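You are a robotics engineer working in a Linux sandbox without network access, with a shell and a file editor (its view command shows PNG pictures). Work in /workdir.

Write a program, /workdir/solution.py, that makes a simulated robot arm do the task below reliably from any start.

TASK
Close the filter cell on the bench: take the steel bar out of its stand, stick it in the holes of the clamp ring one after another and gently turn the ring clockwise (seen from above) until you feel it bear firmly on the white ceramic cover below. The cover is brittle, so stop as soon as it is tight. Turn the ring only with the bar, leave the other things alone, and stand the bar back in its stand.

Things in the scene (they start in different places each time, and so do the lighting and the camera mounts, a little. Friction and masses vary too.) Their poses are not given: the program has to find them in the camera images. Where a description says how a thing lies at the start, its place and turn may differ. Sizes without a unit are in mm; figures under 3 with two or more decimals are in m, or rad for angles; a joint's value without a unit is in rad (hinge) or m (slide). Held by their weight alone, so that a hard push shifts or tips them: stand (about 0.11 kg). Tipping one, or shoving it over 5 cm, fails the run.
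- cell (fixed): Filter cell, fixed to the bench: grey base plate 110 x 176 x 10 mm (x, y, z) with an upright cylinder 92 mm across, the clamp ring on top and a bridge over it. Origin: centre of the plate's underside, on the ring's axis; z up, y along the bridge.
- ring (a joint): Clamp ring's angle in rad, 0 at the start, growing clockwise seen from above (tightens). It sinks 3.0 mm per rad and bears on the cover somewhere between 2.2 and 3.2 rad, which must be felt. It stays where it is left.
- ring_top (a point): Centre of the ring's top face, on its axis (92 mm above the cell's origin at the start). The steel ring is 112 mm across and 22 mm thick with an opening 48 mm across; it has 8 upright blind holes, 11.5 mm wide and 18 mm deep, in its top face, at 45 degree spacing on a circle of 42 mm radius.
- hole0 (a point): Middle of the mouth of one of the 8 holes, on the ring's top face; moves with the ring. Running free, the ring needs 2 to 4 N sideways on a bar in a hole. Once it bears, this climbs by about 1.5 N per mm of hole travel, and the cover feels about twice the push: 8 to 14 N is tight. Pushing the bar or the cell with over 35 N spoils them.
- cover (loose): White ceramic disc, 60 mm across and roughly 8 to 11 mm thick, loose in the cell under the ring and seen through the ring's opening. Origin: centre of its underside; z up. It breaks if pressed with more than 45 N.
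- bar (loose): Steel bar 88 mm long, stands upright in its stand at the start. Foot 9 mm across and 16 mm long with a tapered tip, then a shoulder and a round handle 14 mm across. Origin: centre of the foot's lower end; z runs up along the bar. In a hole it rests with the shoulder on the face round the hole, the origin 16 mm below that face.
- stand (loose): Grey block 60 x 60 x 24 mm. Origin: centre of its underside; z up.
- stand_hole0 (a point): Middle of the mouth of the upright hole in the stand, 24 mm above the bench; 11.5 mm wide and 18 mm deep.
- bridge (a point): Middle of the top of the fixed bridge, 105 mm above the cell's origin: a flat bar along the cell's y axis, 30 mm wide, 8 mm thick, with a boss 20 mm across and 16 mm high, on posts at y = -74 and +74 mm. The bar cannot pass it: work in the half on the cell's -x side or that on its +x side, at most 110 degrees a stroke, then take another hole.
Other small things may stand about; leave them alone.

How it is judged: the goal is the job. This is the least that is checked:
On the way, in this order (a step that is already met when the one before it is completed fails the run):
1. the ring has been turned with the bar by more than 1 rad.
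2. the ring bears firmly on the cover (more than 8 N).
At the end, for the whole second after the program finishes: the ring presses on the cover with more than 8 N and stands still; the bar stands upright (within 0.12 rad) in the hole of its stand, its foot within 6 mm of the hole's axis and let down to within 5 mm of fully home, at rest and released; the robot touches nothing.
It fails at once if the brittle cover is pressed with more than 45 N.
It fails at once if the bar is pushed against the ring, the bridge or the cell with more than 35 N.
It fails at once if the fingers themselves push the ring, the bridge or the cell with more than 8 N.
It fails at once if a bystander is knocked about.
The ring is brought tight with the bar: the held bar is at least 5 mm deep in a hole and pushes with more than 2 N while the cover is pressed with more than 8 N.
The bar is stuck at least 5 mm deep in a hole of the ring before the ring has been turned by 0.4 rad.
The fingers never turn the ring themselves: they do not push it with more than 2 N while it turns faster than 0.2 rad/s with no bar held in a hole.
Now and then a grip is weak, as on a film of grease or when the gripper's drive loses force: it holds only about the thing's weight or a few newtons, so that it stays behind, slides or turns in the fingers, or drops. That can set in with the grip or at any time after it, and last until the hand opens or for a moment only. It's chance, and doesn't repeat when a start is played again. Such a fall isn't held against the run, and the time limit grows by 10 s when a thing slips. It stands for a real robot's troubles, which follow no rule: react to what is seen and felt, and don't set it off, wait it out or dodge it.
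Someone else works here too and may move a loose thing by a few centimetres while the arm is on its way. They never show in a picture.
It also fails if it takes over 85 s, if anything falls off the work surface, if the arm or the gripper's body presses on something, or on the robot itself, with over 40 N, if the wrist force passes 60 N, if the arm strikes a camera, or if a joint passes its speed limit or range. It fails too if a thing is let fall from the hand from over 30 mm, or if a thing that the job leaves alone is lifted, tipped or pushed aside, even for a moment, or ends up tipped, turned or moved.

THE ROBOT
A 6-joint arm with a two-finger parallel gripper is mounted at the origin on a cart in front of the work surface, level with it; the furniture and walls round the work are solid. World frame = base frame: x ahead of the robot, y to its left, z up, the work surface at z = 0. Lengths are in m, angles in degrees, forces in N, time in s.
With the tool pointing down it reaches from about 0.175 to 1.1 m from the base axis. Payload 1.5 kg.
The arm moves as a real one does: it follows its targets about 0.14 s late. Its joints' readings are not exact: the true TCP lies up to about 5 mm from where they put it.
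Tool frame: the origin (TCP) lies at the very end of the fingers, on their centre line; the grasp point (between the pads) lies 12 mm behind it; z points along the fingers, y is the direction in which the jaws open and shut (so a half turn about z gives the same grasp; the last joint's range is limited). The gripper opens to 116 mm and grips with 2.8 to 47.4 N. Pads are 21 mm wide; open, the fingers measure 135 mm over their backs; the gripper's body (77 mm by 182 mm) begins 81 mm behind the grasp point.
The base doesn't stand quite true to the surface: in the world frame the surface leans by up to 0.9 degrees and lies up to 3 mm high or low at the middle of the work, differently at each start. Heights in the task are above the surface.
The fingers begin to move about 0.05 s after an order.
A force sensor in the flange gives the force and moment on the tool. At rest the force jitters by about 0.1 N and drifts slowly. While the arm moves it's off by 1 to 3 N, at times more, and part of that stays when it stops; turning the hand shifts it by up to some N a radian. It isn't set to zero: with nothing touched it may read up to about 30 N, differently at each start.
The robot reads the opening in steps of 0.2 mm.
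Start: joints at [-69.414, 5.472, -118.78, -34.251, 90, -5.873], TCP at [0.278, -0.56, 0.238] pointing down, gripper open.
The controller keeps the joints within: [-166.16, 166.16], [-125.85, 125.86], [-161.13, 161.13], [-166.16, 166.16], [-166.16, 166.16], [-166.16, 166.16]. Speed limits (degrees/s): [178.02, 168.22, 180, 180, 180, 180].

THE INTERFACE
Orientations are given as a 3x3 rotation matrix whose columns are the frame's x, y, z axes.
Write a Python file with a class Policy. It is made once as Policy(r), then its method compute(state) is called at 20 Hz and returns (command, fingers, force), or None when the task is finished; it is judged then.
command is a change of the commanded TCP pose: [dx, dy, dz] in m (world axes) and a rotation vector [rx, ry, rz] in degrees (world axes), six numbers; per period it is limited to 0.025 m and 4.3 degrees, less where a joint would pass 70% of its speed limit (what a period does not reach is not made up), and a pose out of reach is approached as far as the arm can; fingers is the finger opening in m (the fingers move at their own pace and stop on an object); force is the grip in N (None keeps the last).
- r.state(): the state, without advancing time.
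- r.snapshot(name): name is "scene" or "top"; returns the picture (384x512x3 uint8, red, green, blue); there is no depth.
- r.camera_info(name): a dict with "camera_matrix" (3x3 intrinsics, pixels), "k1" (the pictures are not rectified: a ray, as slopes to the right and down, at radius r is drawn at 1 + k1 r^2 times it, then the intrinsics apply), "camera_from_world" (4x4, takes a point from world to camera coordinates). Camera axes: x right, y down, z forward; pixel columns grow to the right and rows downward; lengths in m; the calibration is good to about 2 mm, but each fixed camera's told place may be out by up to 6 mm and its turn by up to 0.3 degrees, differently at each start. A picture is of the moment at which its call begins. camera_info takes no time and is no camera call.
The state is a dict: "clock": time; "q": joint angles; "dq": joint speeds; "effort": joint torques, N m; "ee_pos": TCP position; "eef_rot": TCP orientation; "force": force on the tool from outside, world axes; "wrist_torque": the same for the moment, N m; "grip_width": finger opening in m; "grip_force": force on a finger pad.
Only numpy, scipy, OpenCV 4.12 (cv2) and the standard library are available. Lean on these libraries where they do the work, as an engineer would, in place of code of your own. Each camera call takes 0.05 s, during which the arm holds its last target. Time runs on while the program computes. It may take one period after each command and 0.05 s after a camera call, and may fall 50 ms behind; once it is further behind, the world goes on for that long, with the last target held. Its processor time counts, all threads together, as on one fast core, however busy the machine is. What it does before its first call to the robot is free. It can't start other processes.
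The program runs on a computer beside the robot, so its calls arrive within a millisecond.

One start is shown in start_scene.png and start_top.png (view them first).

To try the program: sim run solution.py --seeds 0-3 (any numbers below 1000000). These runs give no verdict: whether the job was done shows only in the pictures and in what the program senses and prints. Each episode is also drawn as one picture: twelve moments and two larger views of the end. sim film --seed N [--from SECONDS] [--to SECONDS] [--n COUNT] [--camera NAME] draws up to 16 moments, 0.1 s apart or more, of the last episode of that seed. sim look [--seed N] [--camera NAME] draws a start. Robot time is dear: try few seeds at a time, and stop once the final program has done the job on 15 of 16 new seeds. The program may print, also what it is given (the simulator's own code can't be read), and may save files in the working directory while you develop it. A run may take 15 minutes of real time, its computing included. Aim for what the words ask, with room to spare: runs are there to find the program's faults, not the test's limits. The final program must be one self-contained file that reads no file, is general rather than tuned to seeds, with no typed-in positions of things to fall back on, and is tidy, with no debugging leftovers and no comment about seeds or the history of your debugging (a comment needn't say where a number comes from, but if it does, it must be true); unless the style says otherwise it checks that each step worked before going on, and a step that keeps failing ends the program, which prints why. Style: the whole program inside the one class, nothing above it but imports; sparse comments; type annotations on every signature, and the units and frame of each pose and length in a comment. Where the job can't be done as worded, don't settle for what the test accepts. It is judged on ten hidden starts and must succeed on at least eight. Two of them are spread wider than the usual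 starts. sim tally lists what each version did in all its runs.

View /workdir/start_scene.png

View /workdir/start_top.png

```bash
cd /workdir; ls -la; sim --help; which python python3; python3 -c "import cv2,scipy,numpy;print(cv2.__version__,scipy.__version__,numpy.__version__)"; nproc
```

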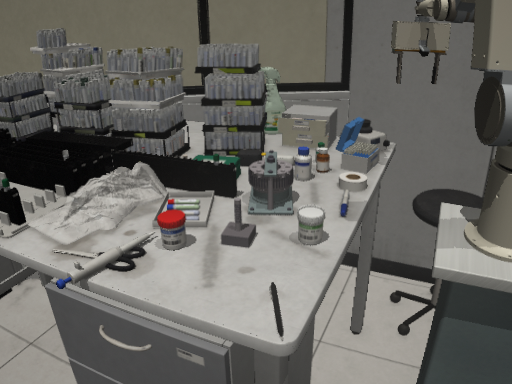

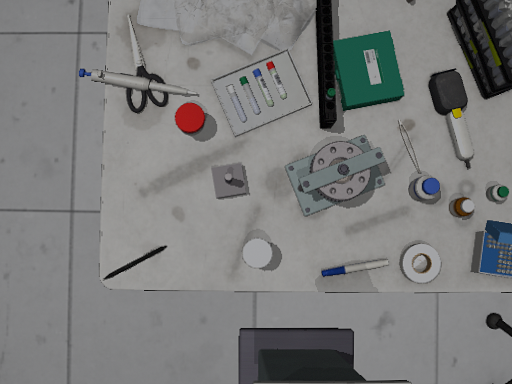

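```text
total 500
drwxr-xr-x  3 agent agent   4096 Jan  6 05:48 .
drwxr-xr-x 23 root  root    4096 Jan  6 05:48 ..
drwxr-xr-x  2 agent agent   4096 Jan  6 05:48 pics
-rw-r--r--  1 agent agent 263174 Jan  1  1970 start_scene.png
-rw-r--r--  1 agent agent 231457 Jan  1  1970 start_top.png
usage: sim [-h] {run,look,film,tally} ...

positional arguments:
  {run,look,film,tally}

options:
  -h, --help            show this help message and exit
/bin/python
/bin/python3
4.12.0 1.16.1 2.3.5
4
```

```bash
cd /workdir; for c in run look film tally; do sim $c --help; done; ls -la pics
python3 -c "
import cv2
a=cv2.imread('start_top.png')[110:240,195:405];b=cv2.imread('start_scene.png')[135:265,160:370]
cv2.imwrite('/tmp/z.png',cv2.resize(cv2.vconcat([a,b]),None,fx=5,fy=5,interpolation=cv2.INTER_CUBIC))"
```

View /tmp/z.png

```text
usage: sim run [-h] [--seeds SEEDS] [--film] program

positional arguments:
  program

options:
  -h, --help     show this help message and exit
  --seeds SEEDS
  --film
usage: sim look [-h] [--seed SEED] [--camera CAMERA]

options:
  -h, --help       show this help message and exit
  --seed SEED
  --camera CAMERA
usage: sim film [-h] [--seed SEED] [--from START] [--to STOP] [--n N]
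                [--camera CAMERA]

options:
  -h, --help       show this help message and exit
  --seed SEED
  --from START
  --to STOP
  --n N
  --camera CAMERA
usage: sim tally [-h] [program]

positional arguments:
  program

options:
  -h, --help  show this help message and exit
total 8
drwxr-xr-x 2 agent agent 4096 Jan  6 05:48 .
drwxr-xr-x 3 agent agent 4096 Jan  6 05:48 ..
```

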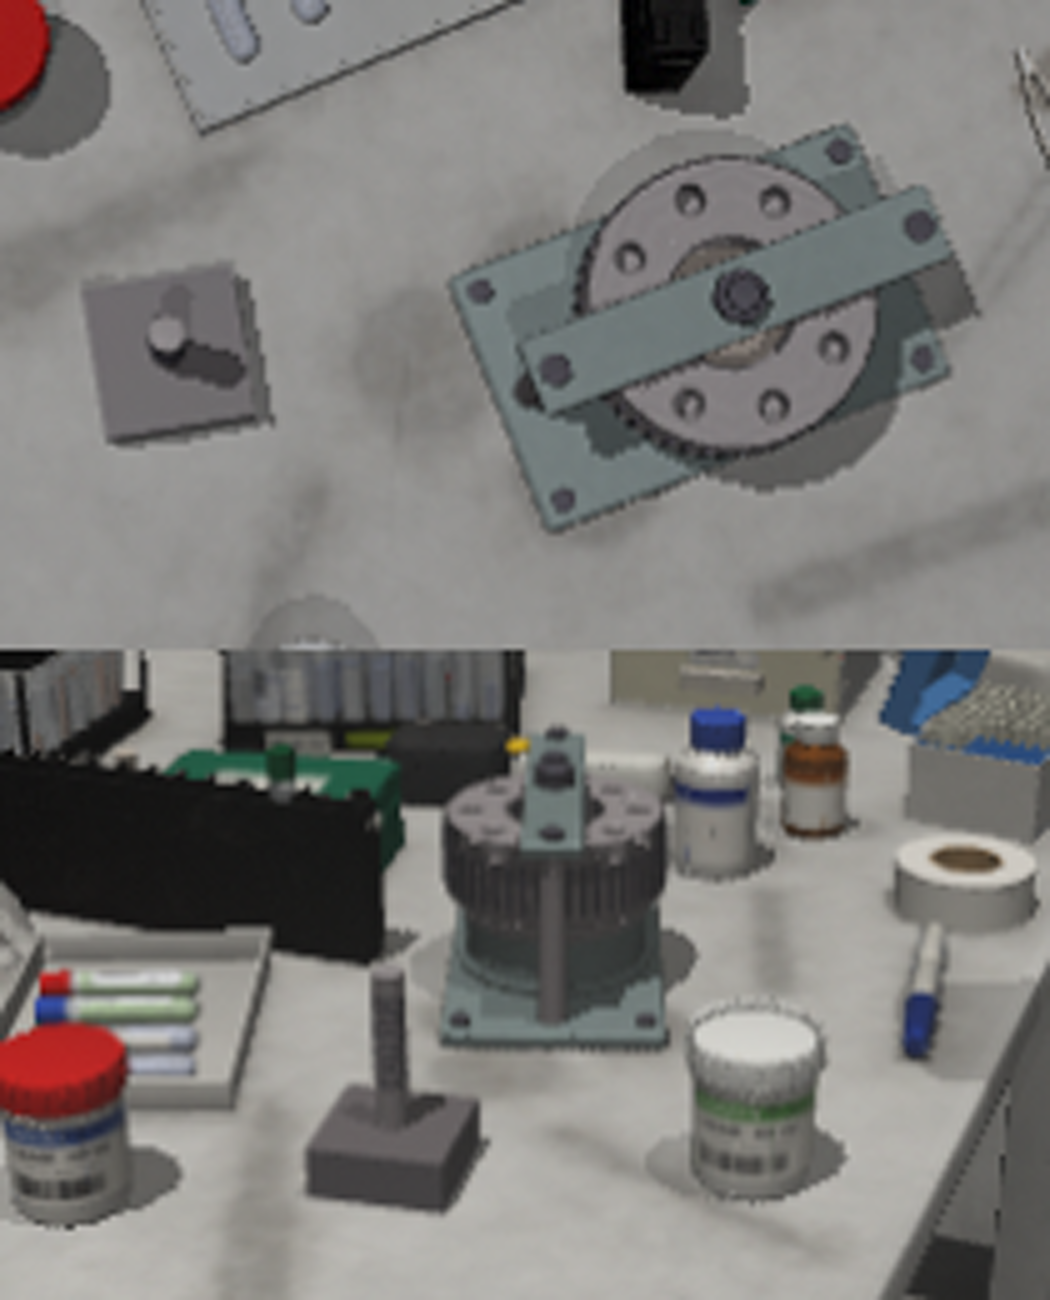

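```bash
cd /workdir; mkdir -p dev data; cat > dev/probe.py <<'E'
import numpy as np, pickle, os, time
class Policy:
    def __init__(self, r):
        d={}
        for n in ("top","scene"):
            d[n]=r.snapshot(n); d[n+"_info"]=r.camera_info(n)
        d["top2"]=r.snapshot("top")
        d["state"]=r.state()
        k=len(os.listdir("data"))
        pickle.dump(d,open("data/s_%d.pkl"%time.time_ns(),"wb"))
        print(d["top_info"],d["scene_info"],d["state"])
    def compute(self,s): return None
E
time sim run dev/probe.py --seeds 0-1; ls data pics; sim look --seed 2; ls pics
```

```text
seed 0: ran (1.45 s)
  peaks (forces smoothed over 0.04 s; joint_speed as a share of its limit): {'wrist_N': 0.02, 'joint_speed': 0.0}
  printed:
    {'camera_matrix': array([[715.74839258,   0.        , 250.76171476],
           [  0.        , 715.74839258, 191.17642643],
           [  0.        ,   0.        ,   1.        ]]), 'k1': -0.1659774029505398, 'camera_from_world': array([[ 0.00267627, -0.99997424, -0.00665998,  0.20183074],
           [-0.99673229, -0.0021298 , -0.08074776,  0.52861447],
           [ 0.0807315 ,  0.00685432, -0.99671232,  1.36270854],
           [ 0.        ,  0.        ,  0.        ,  1.        ]])} {'camera_matrix': array([[414.74629024,   0.        , 256.70344692],
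           [  0.        , 414.74629024, 192.07646618],
           [  0.        ,   0.        ,   1.        ]]), 'k1': -0.14888077988676152, 'camera_from_world': array([[-0.91638508, -0.39947276, -0.02568867,  0.5198308 ],
           [-0.14452542,  0.39001924, -0.90939397,  0.08403372],
           [ 0.37329719, -0.8296424 , -0.41514178,  0.83419919],
           [ 0.        ,  0.        ,  0.        ,  1.        ]])} {'clock': 0.15, 'q': array([ -69.41625425,    5.50177999, -118.82247768,  -34.23245812,
             89.99992287,   -5.87208864]), 'dq': array([-0.00669378,  0.07047333, -0.17894209,  0.03619584,  0.05371192,
           -0.08171071]), 'effort': array([-1.08841528e-01, -2.94645977e+01,  1.63726130e+01, -2.36937304e+00,
           -3.80625611e-03,  2.61090953e-03]), 'ee_pos': array([ 0.27825081, -0.55910349,  0.23766977]), 'eef_rot': array([[ 4.45507385e-01, -8.95278086e-01, -5.64556734e-04],
           [-8.95276845e-01, -4.45507713e-01,  1.49944452e-03],
           [-1.59393420e-03, -1.62579037e-04, -9.99998716e-01]]), 'force': array([ 2.90956848,  5.15694681, -8.50785593]), 'wrist_torque': array([ 0.14578587, -0.01463997,  0.06209825]), 'grip_force': 0.0, 'grip_width': 0.11610000000000001}
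seed 1: ran (1.45 s)
  peaks (forces smoothed over 0.04 s; joint_speed as a share of its limit): {'wrist_N': 0.02, 'joint_speed': 0.0}
  printed:
    {'camera_matrix': array([[715.74839258,   0.        , 250.76171476],
           [  0.        , 715.74839258, 191.17642643],
           [  0.        ,   0.        ,   1.        ]]), 'k1': -0.1659774029505398, 'camera_from_world': array([[-0.01921449, -0.99979381,  0.00656883,  0.194885  ],
           [-0.99884564,  0.01890614, -0.04415826,  0.49051755],
           [ 0.04402496, -0.00740973, -0.99900295,  1.37691592],
           [ 0.        ,  0.        ,  0.        ,  1.        ]])} {'camera_matrix': array([[414.74629024,   0.        , 256.70344692],
           [  0.        , 414.74629024, 192.07646618],
           [  0.        ,   0.        ,   1.        ]]), 'k1': -0.14888077988676152, 'camera_from_world': array([[-0.89644899, -0.44308522,  0.00739523,  0.56881195],
           [-0.19283223,  0.37500385, -0.90674574,  0.09787056],
           [ 0.3989924 , -0.81427735, -0.42161293,  0.82772318],
           [ 0.        ,  0.        ,  0.        ,  1.        ]])} {'clock': 0.15, 'q': array([ -69.41574369,    5.50003977, -118.8223483 ,  -34.23311162,
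             89.99929224,   -5.8735503 ]), 'dq': array([-0.00851809, -0.10533139, -0.10960133, -0.06092461,  0.05153882,
            0.14314322]), 'effort': array([ 2.21530017e-01, -2.96455826e+01,  2.13851711e+01, -2.36035642e+00,
            1.54593626e-02,  1.75704804e-03]), 'ee_pos': array([ 0.27825522, -0.55910703,  0.23769186]), 'eef_rot': array([[ 4.45538225e-01, -8.95262742e-01, -5.59391485e-04],
           [-8.95261573e-01, -4.45538552e-01,  1.45434497e-03],
           [-1.55125134e-03, -1.47164578e-04, -9.99998786e-01]]), 'force': array([ 0.66872414, -5.24328266, -2.17081122]), 'wrist_torque': array([ 0.02571395,  0.00314468, -0.00516554]), 'grip_force': 0.0, 'grip_width': 0.11610000000000001}
2 run
data:
s_1799214546093633941.pkl
s_1799214546138912200.pkl

pics:
picture: /workdir/pics/look_1.png
look_1.png

real	0m8.488s
user	0m0.034s
sys	0m0.008s
```

```bash
cd /workdir; sed -i 's/^        print.*$//' dev/probe.py; sim run dev/probe.py --seeds 2-23 | grep -c ran; cat > dev/mont.py <<'E'
import pickle,glob,cv2,numpy as np
D=[pickle.load(open(f,'rb')) for f in sorted(glob.glob('data/s_*.pkl'))]
for n in ('top','scene'):
  for p in range(2):
    ims=[d[n][:,:,::-1] for d in D[p*12:p*12+12]]
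    cv2.imwrite(f'/tmp/m_{n}{p}.png',np.vstack([np.hstack(ims[i*4:i*4+4]) for i in range(3)]))
E
python3 dev/mont.py; ls pics
```

View /tmp/m_top0.png

View /tmp/m_scene0.png

View /tmp/m_top1.png

```text
22
look_1.png
```

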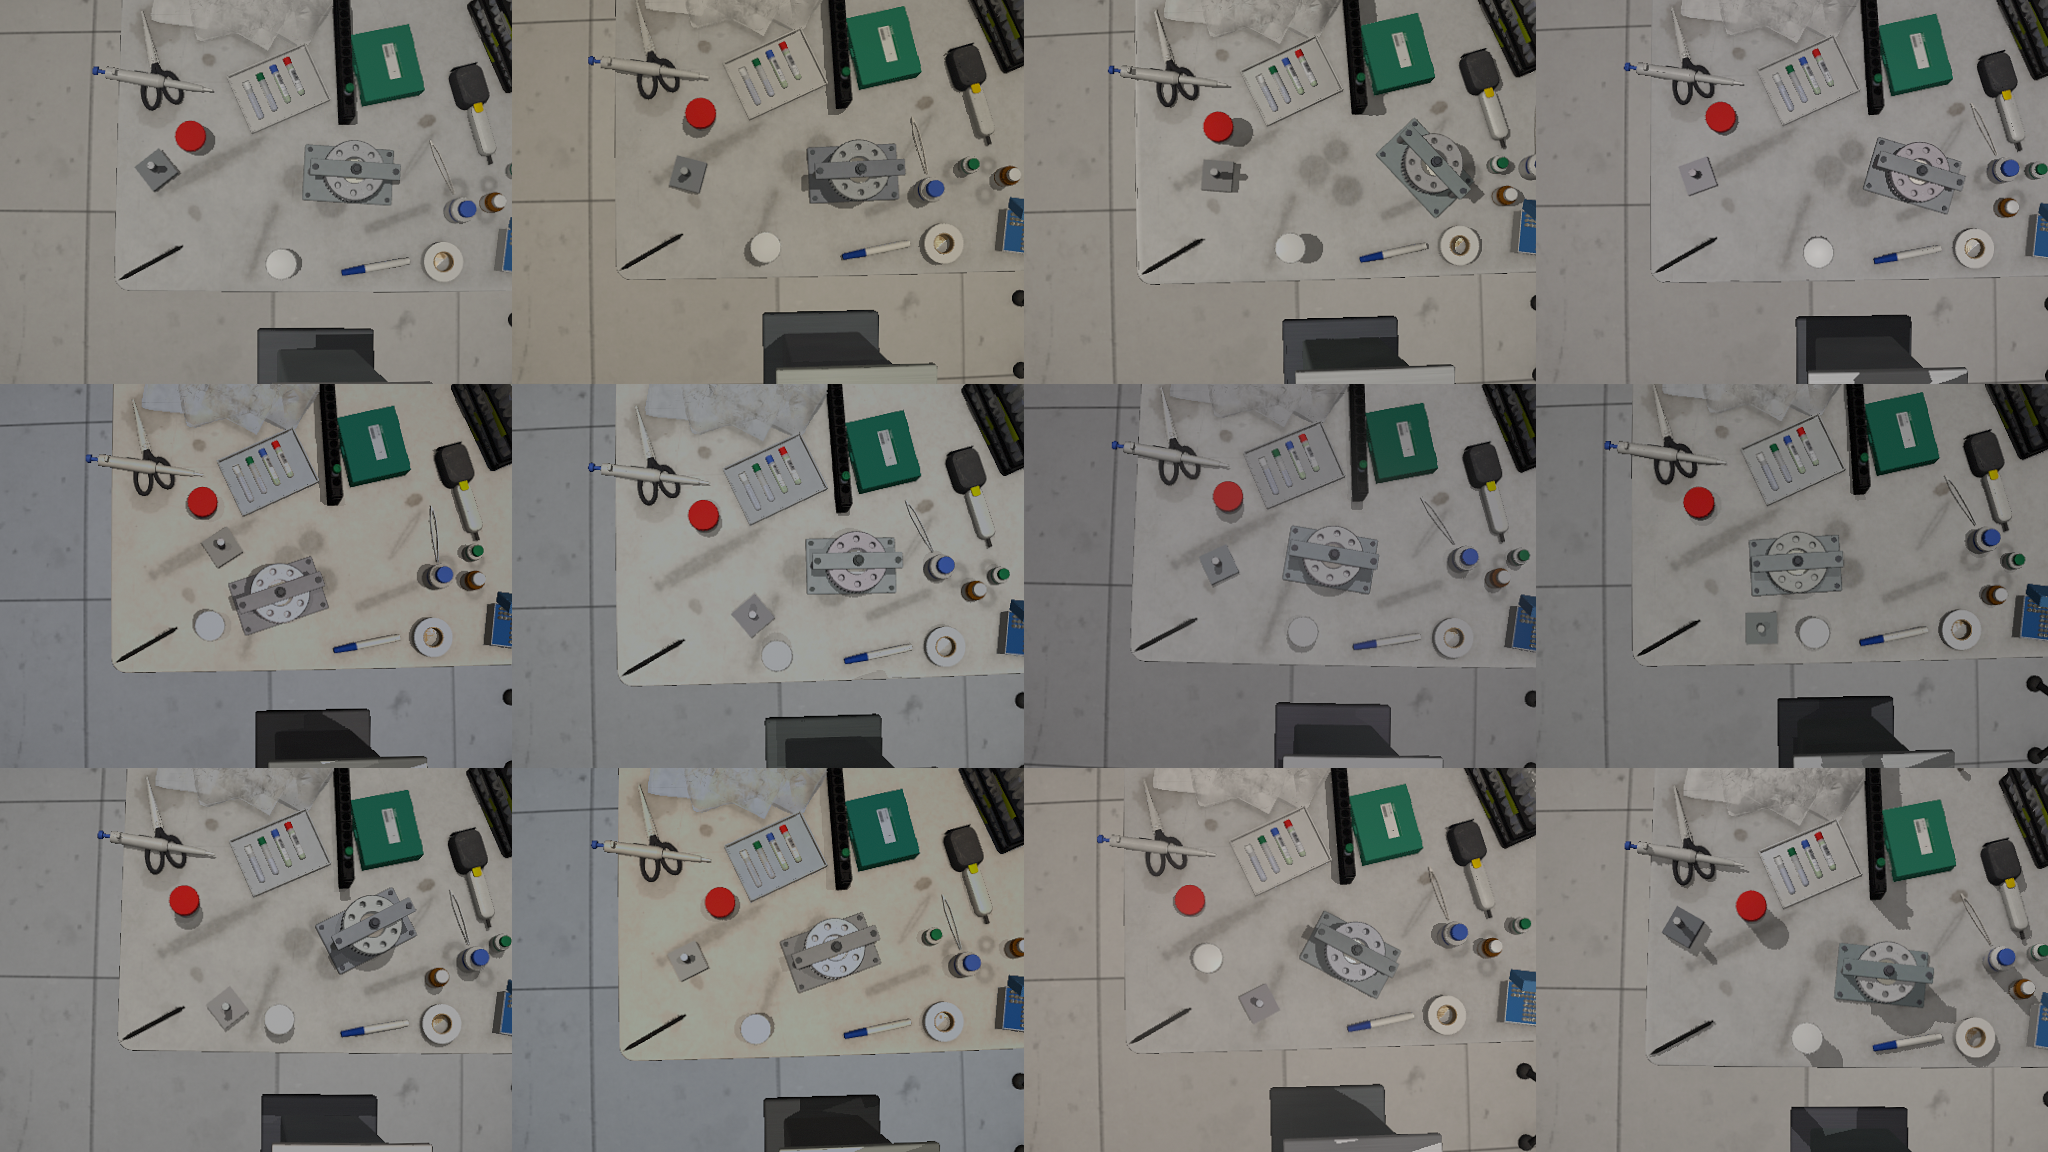

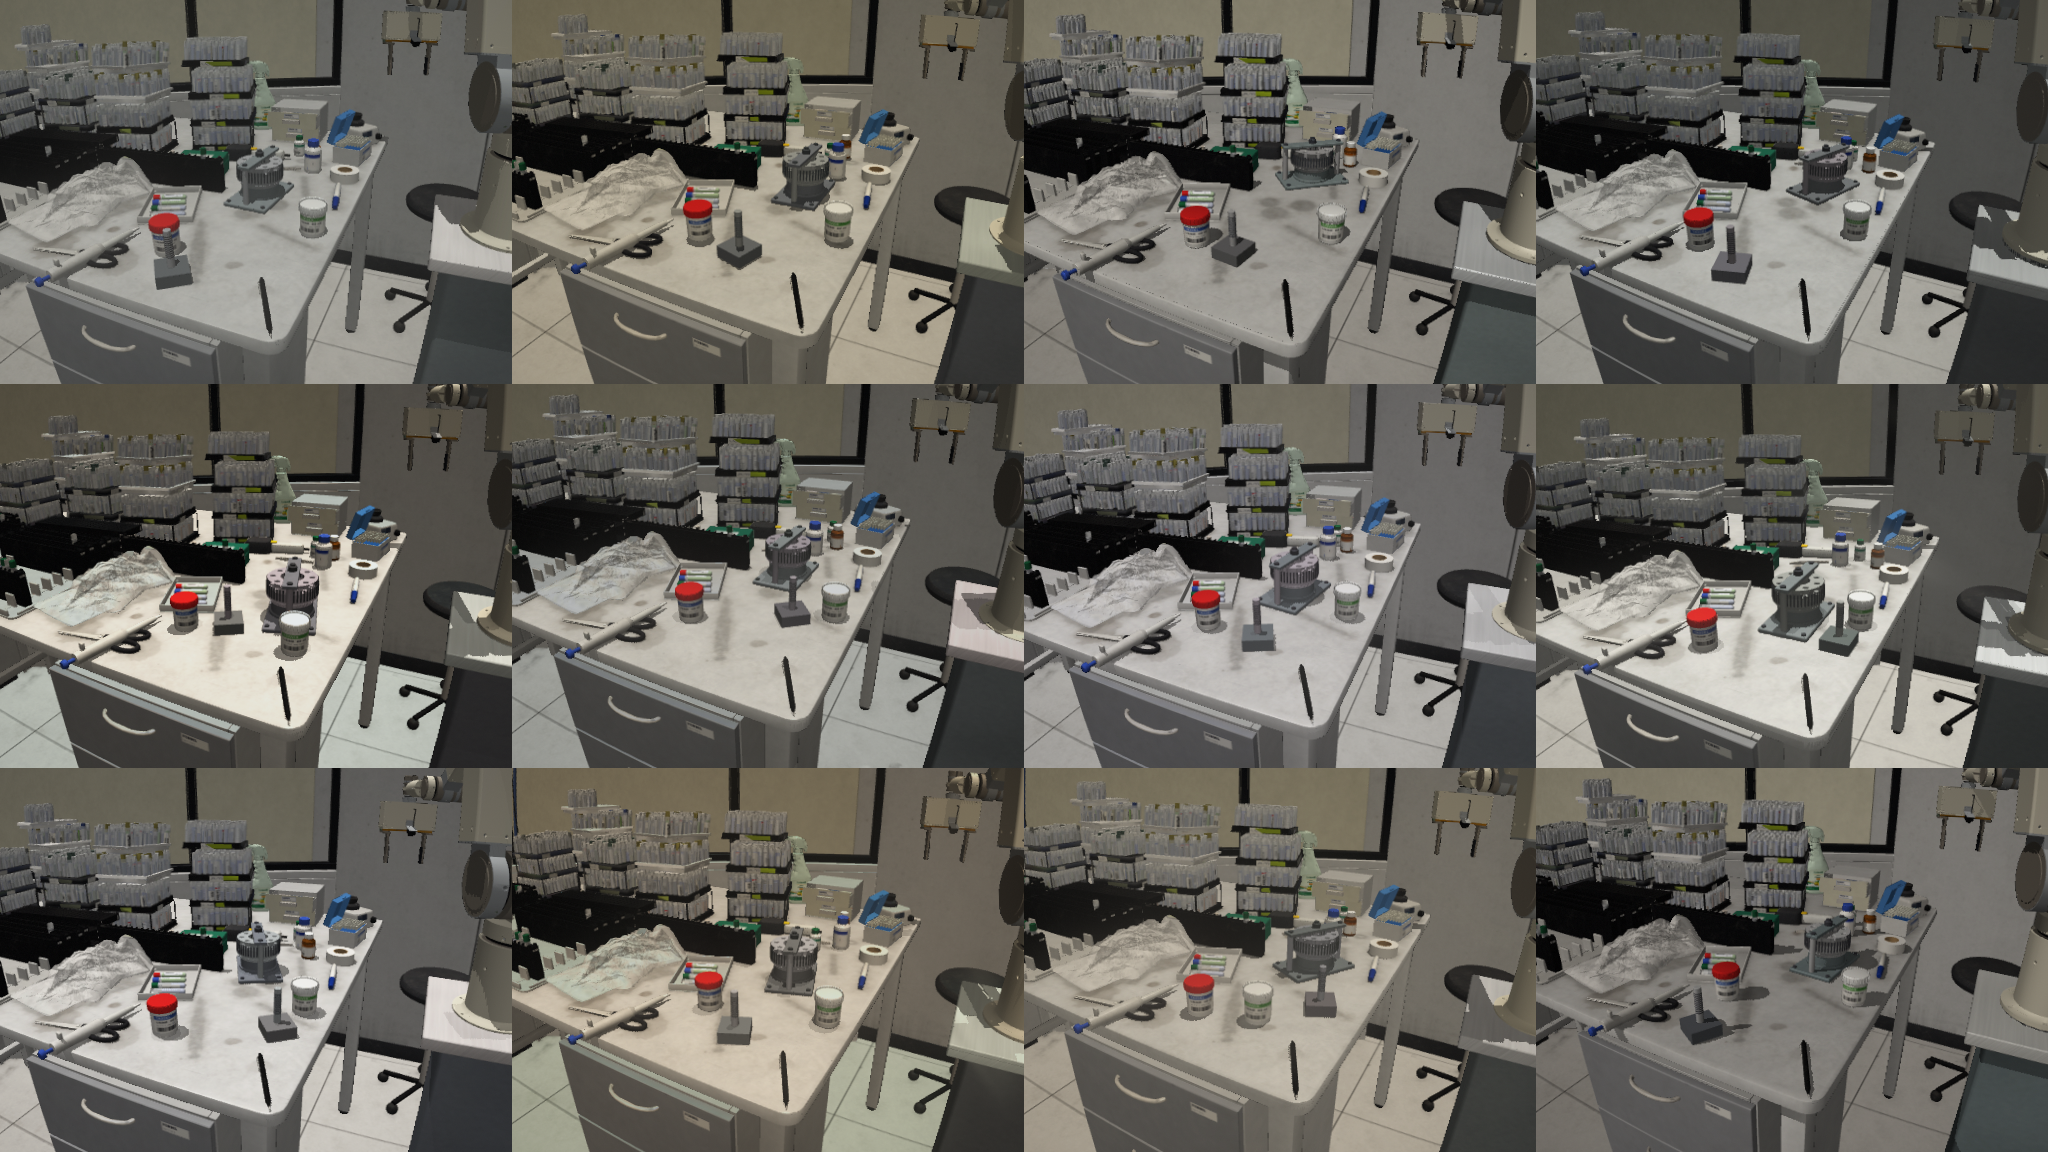

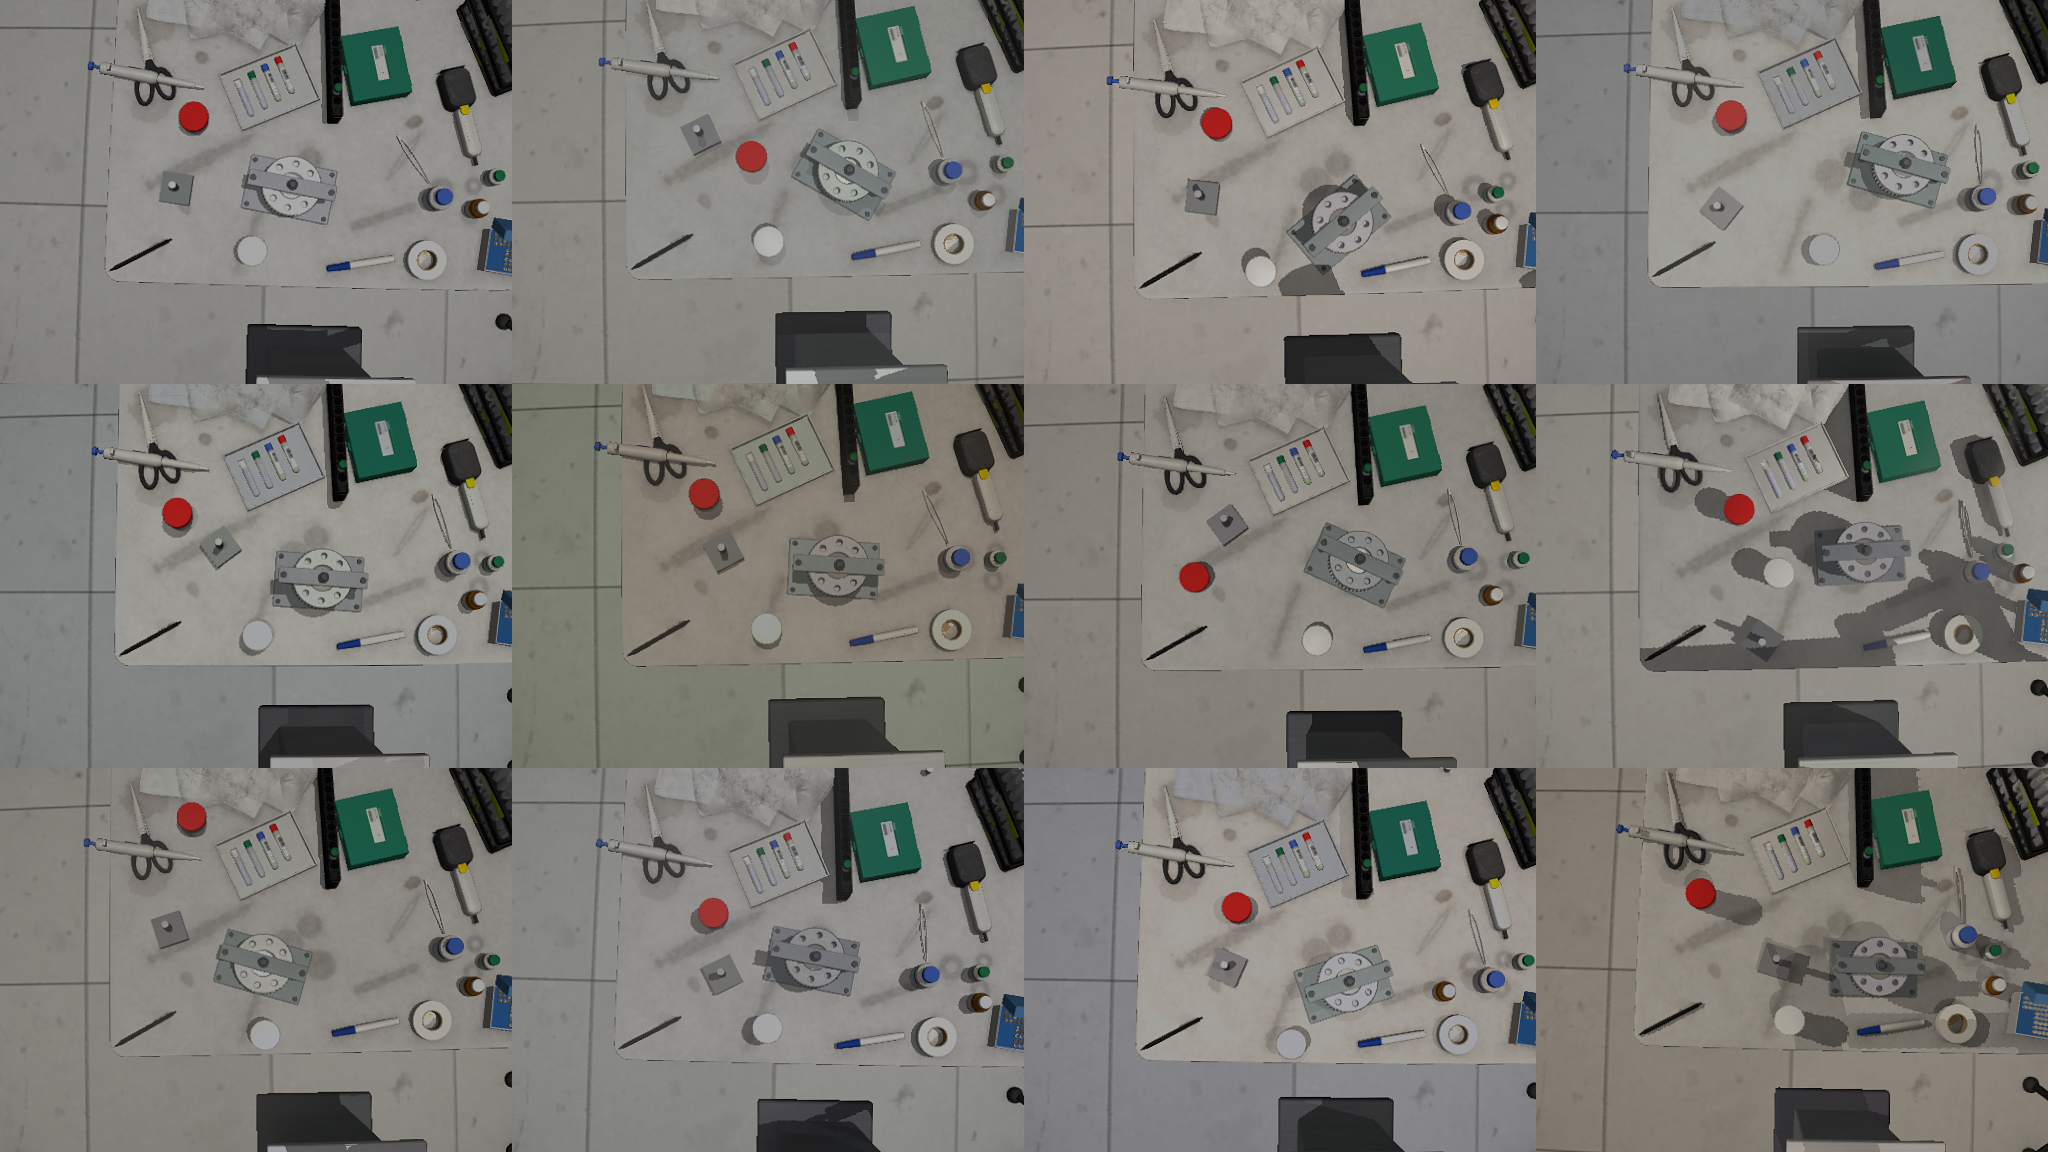

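```bash
cd /workdir; cat > dev/z.py <<'E'
import pickle,glob,cv2,numpy as np
D=[pickle.load(open(f,'rb')) for f in sorted(glob.glob('data/s_*.pkl'))]
rows=[]
for k,(u,v),(a,b),(c,d_),(e,f) in [(19,(325,168),(222,254),(0,0),(0,0)),(23,(345,198),(245,195),(0,0),(0,0)),(8,(372,155),(227,241),(0,0),(0,0)),(11,(350,203),(146,158),(0,0),(0,0))]:
    im=D[k]['top'][:,:,::-1]
    r=np.hstack([im[v-40:v+40,u-60:u+60],im[b-40:b+40,a-40:a+40]])
    rows.append(cv2.resize(np.clip(r*1.5,0,255).astype('u1'),None,fx=5,fy=5,interpolation=cv2.INTER_CUBIC))
cv2.imwrite('/tmp/z.png',np.hstack([np.vstack(rows[:2]),np.vstack(rows[2:])]))
for d in D[:6]:
    print((d['top'].astype(float)-d['top2']).std(), [np.round(np.linalg.inv(d[n+'_info']['camera_from_world'])[:3,3],3) for n in('top','scene')])
E
python3 dev/z.py
```

View /tmp/z.png

```text
0.7250519075984793 [array([0.416, 0.194, 1.402]), array([0.177, 0.867, 0.436])]
0.7499389481456551 [array([0.433, 0.196, 1.396]), array([0.199, 0.889, 0.434])]
0.7401279961836694 [array([0.398, 0.172, 1.423]), array([0.171, 0.866, 0.442])]
0.7446971913419136 [array([0.396, 0.181, 1.415]), array([0.175, 0.88 , 0.436])]
0.781738198206768 [array([0.393, 0.175, 1.421]), array([0.184, 0.893, 0.437])]
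0.7598951485747931 [array([0.43 , 0.197, 1.395]), array([0.192, 0.894, 0.456])]
```

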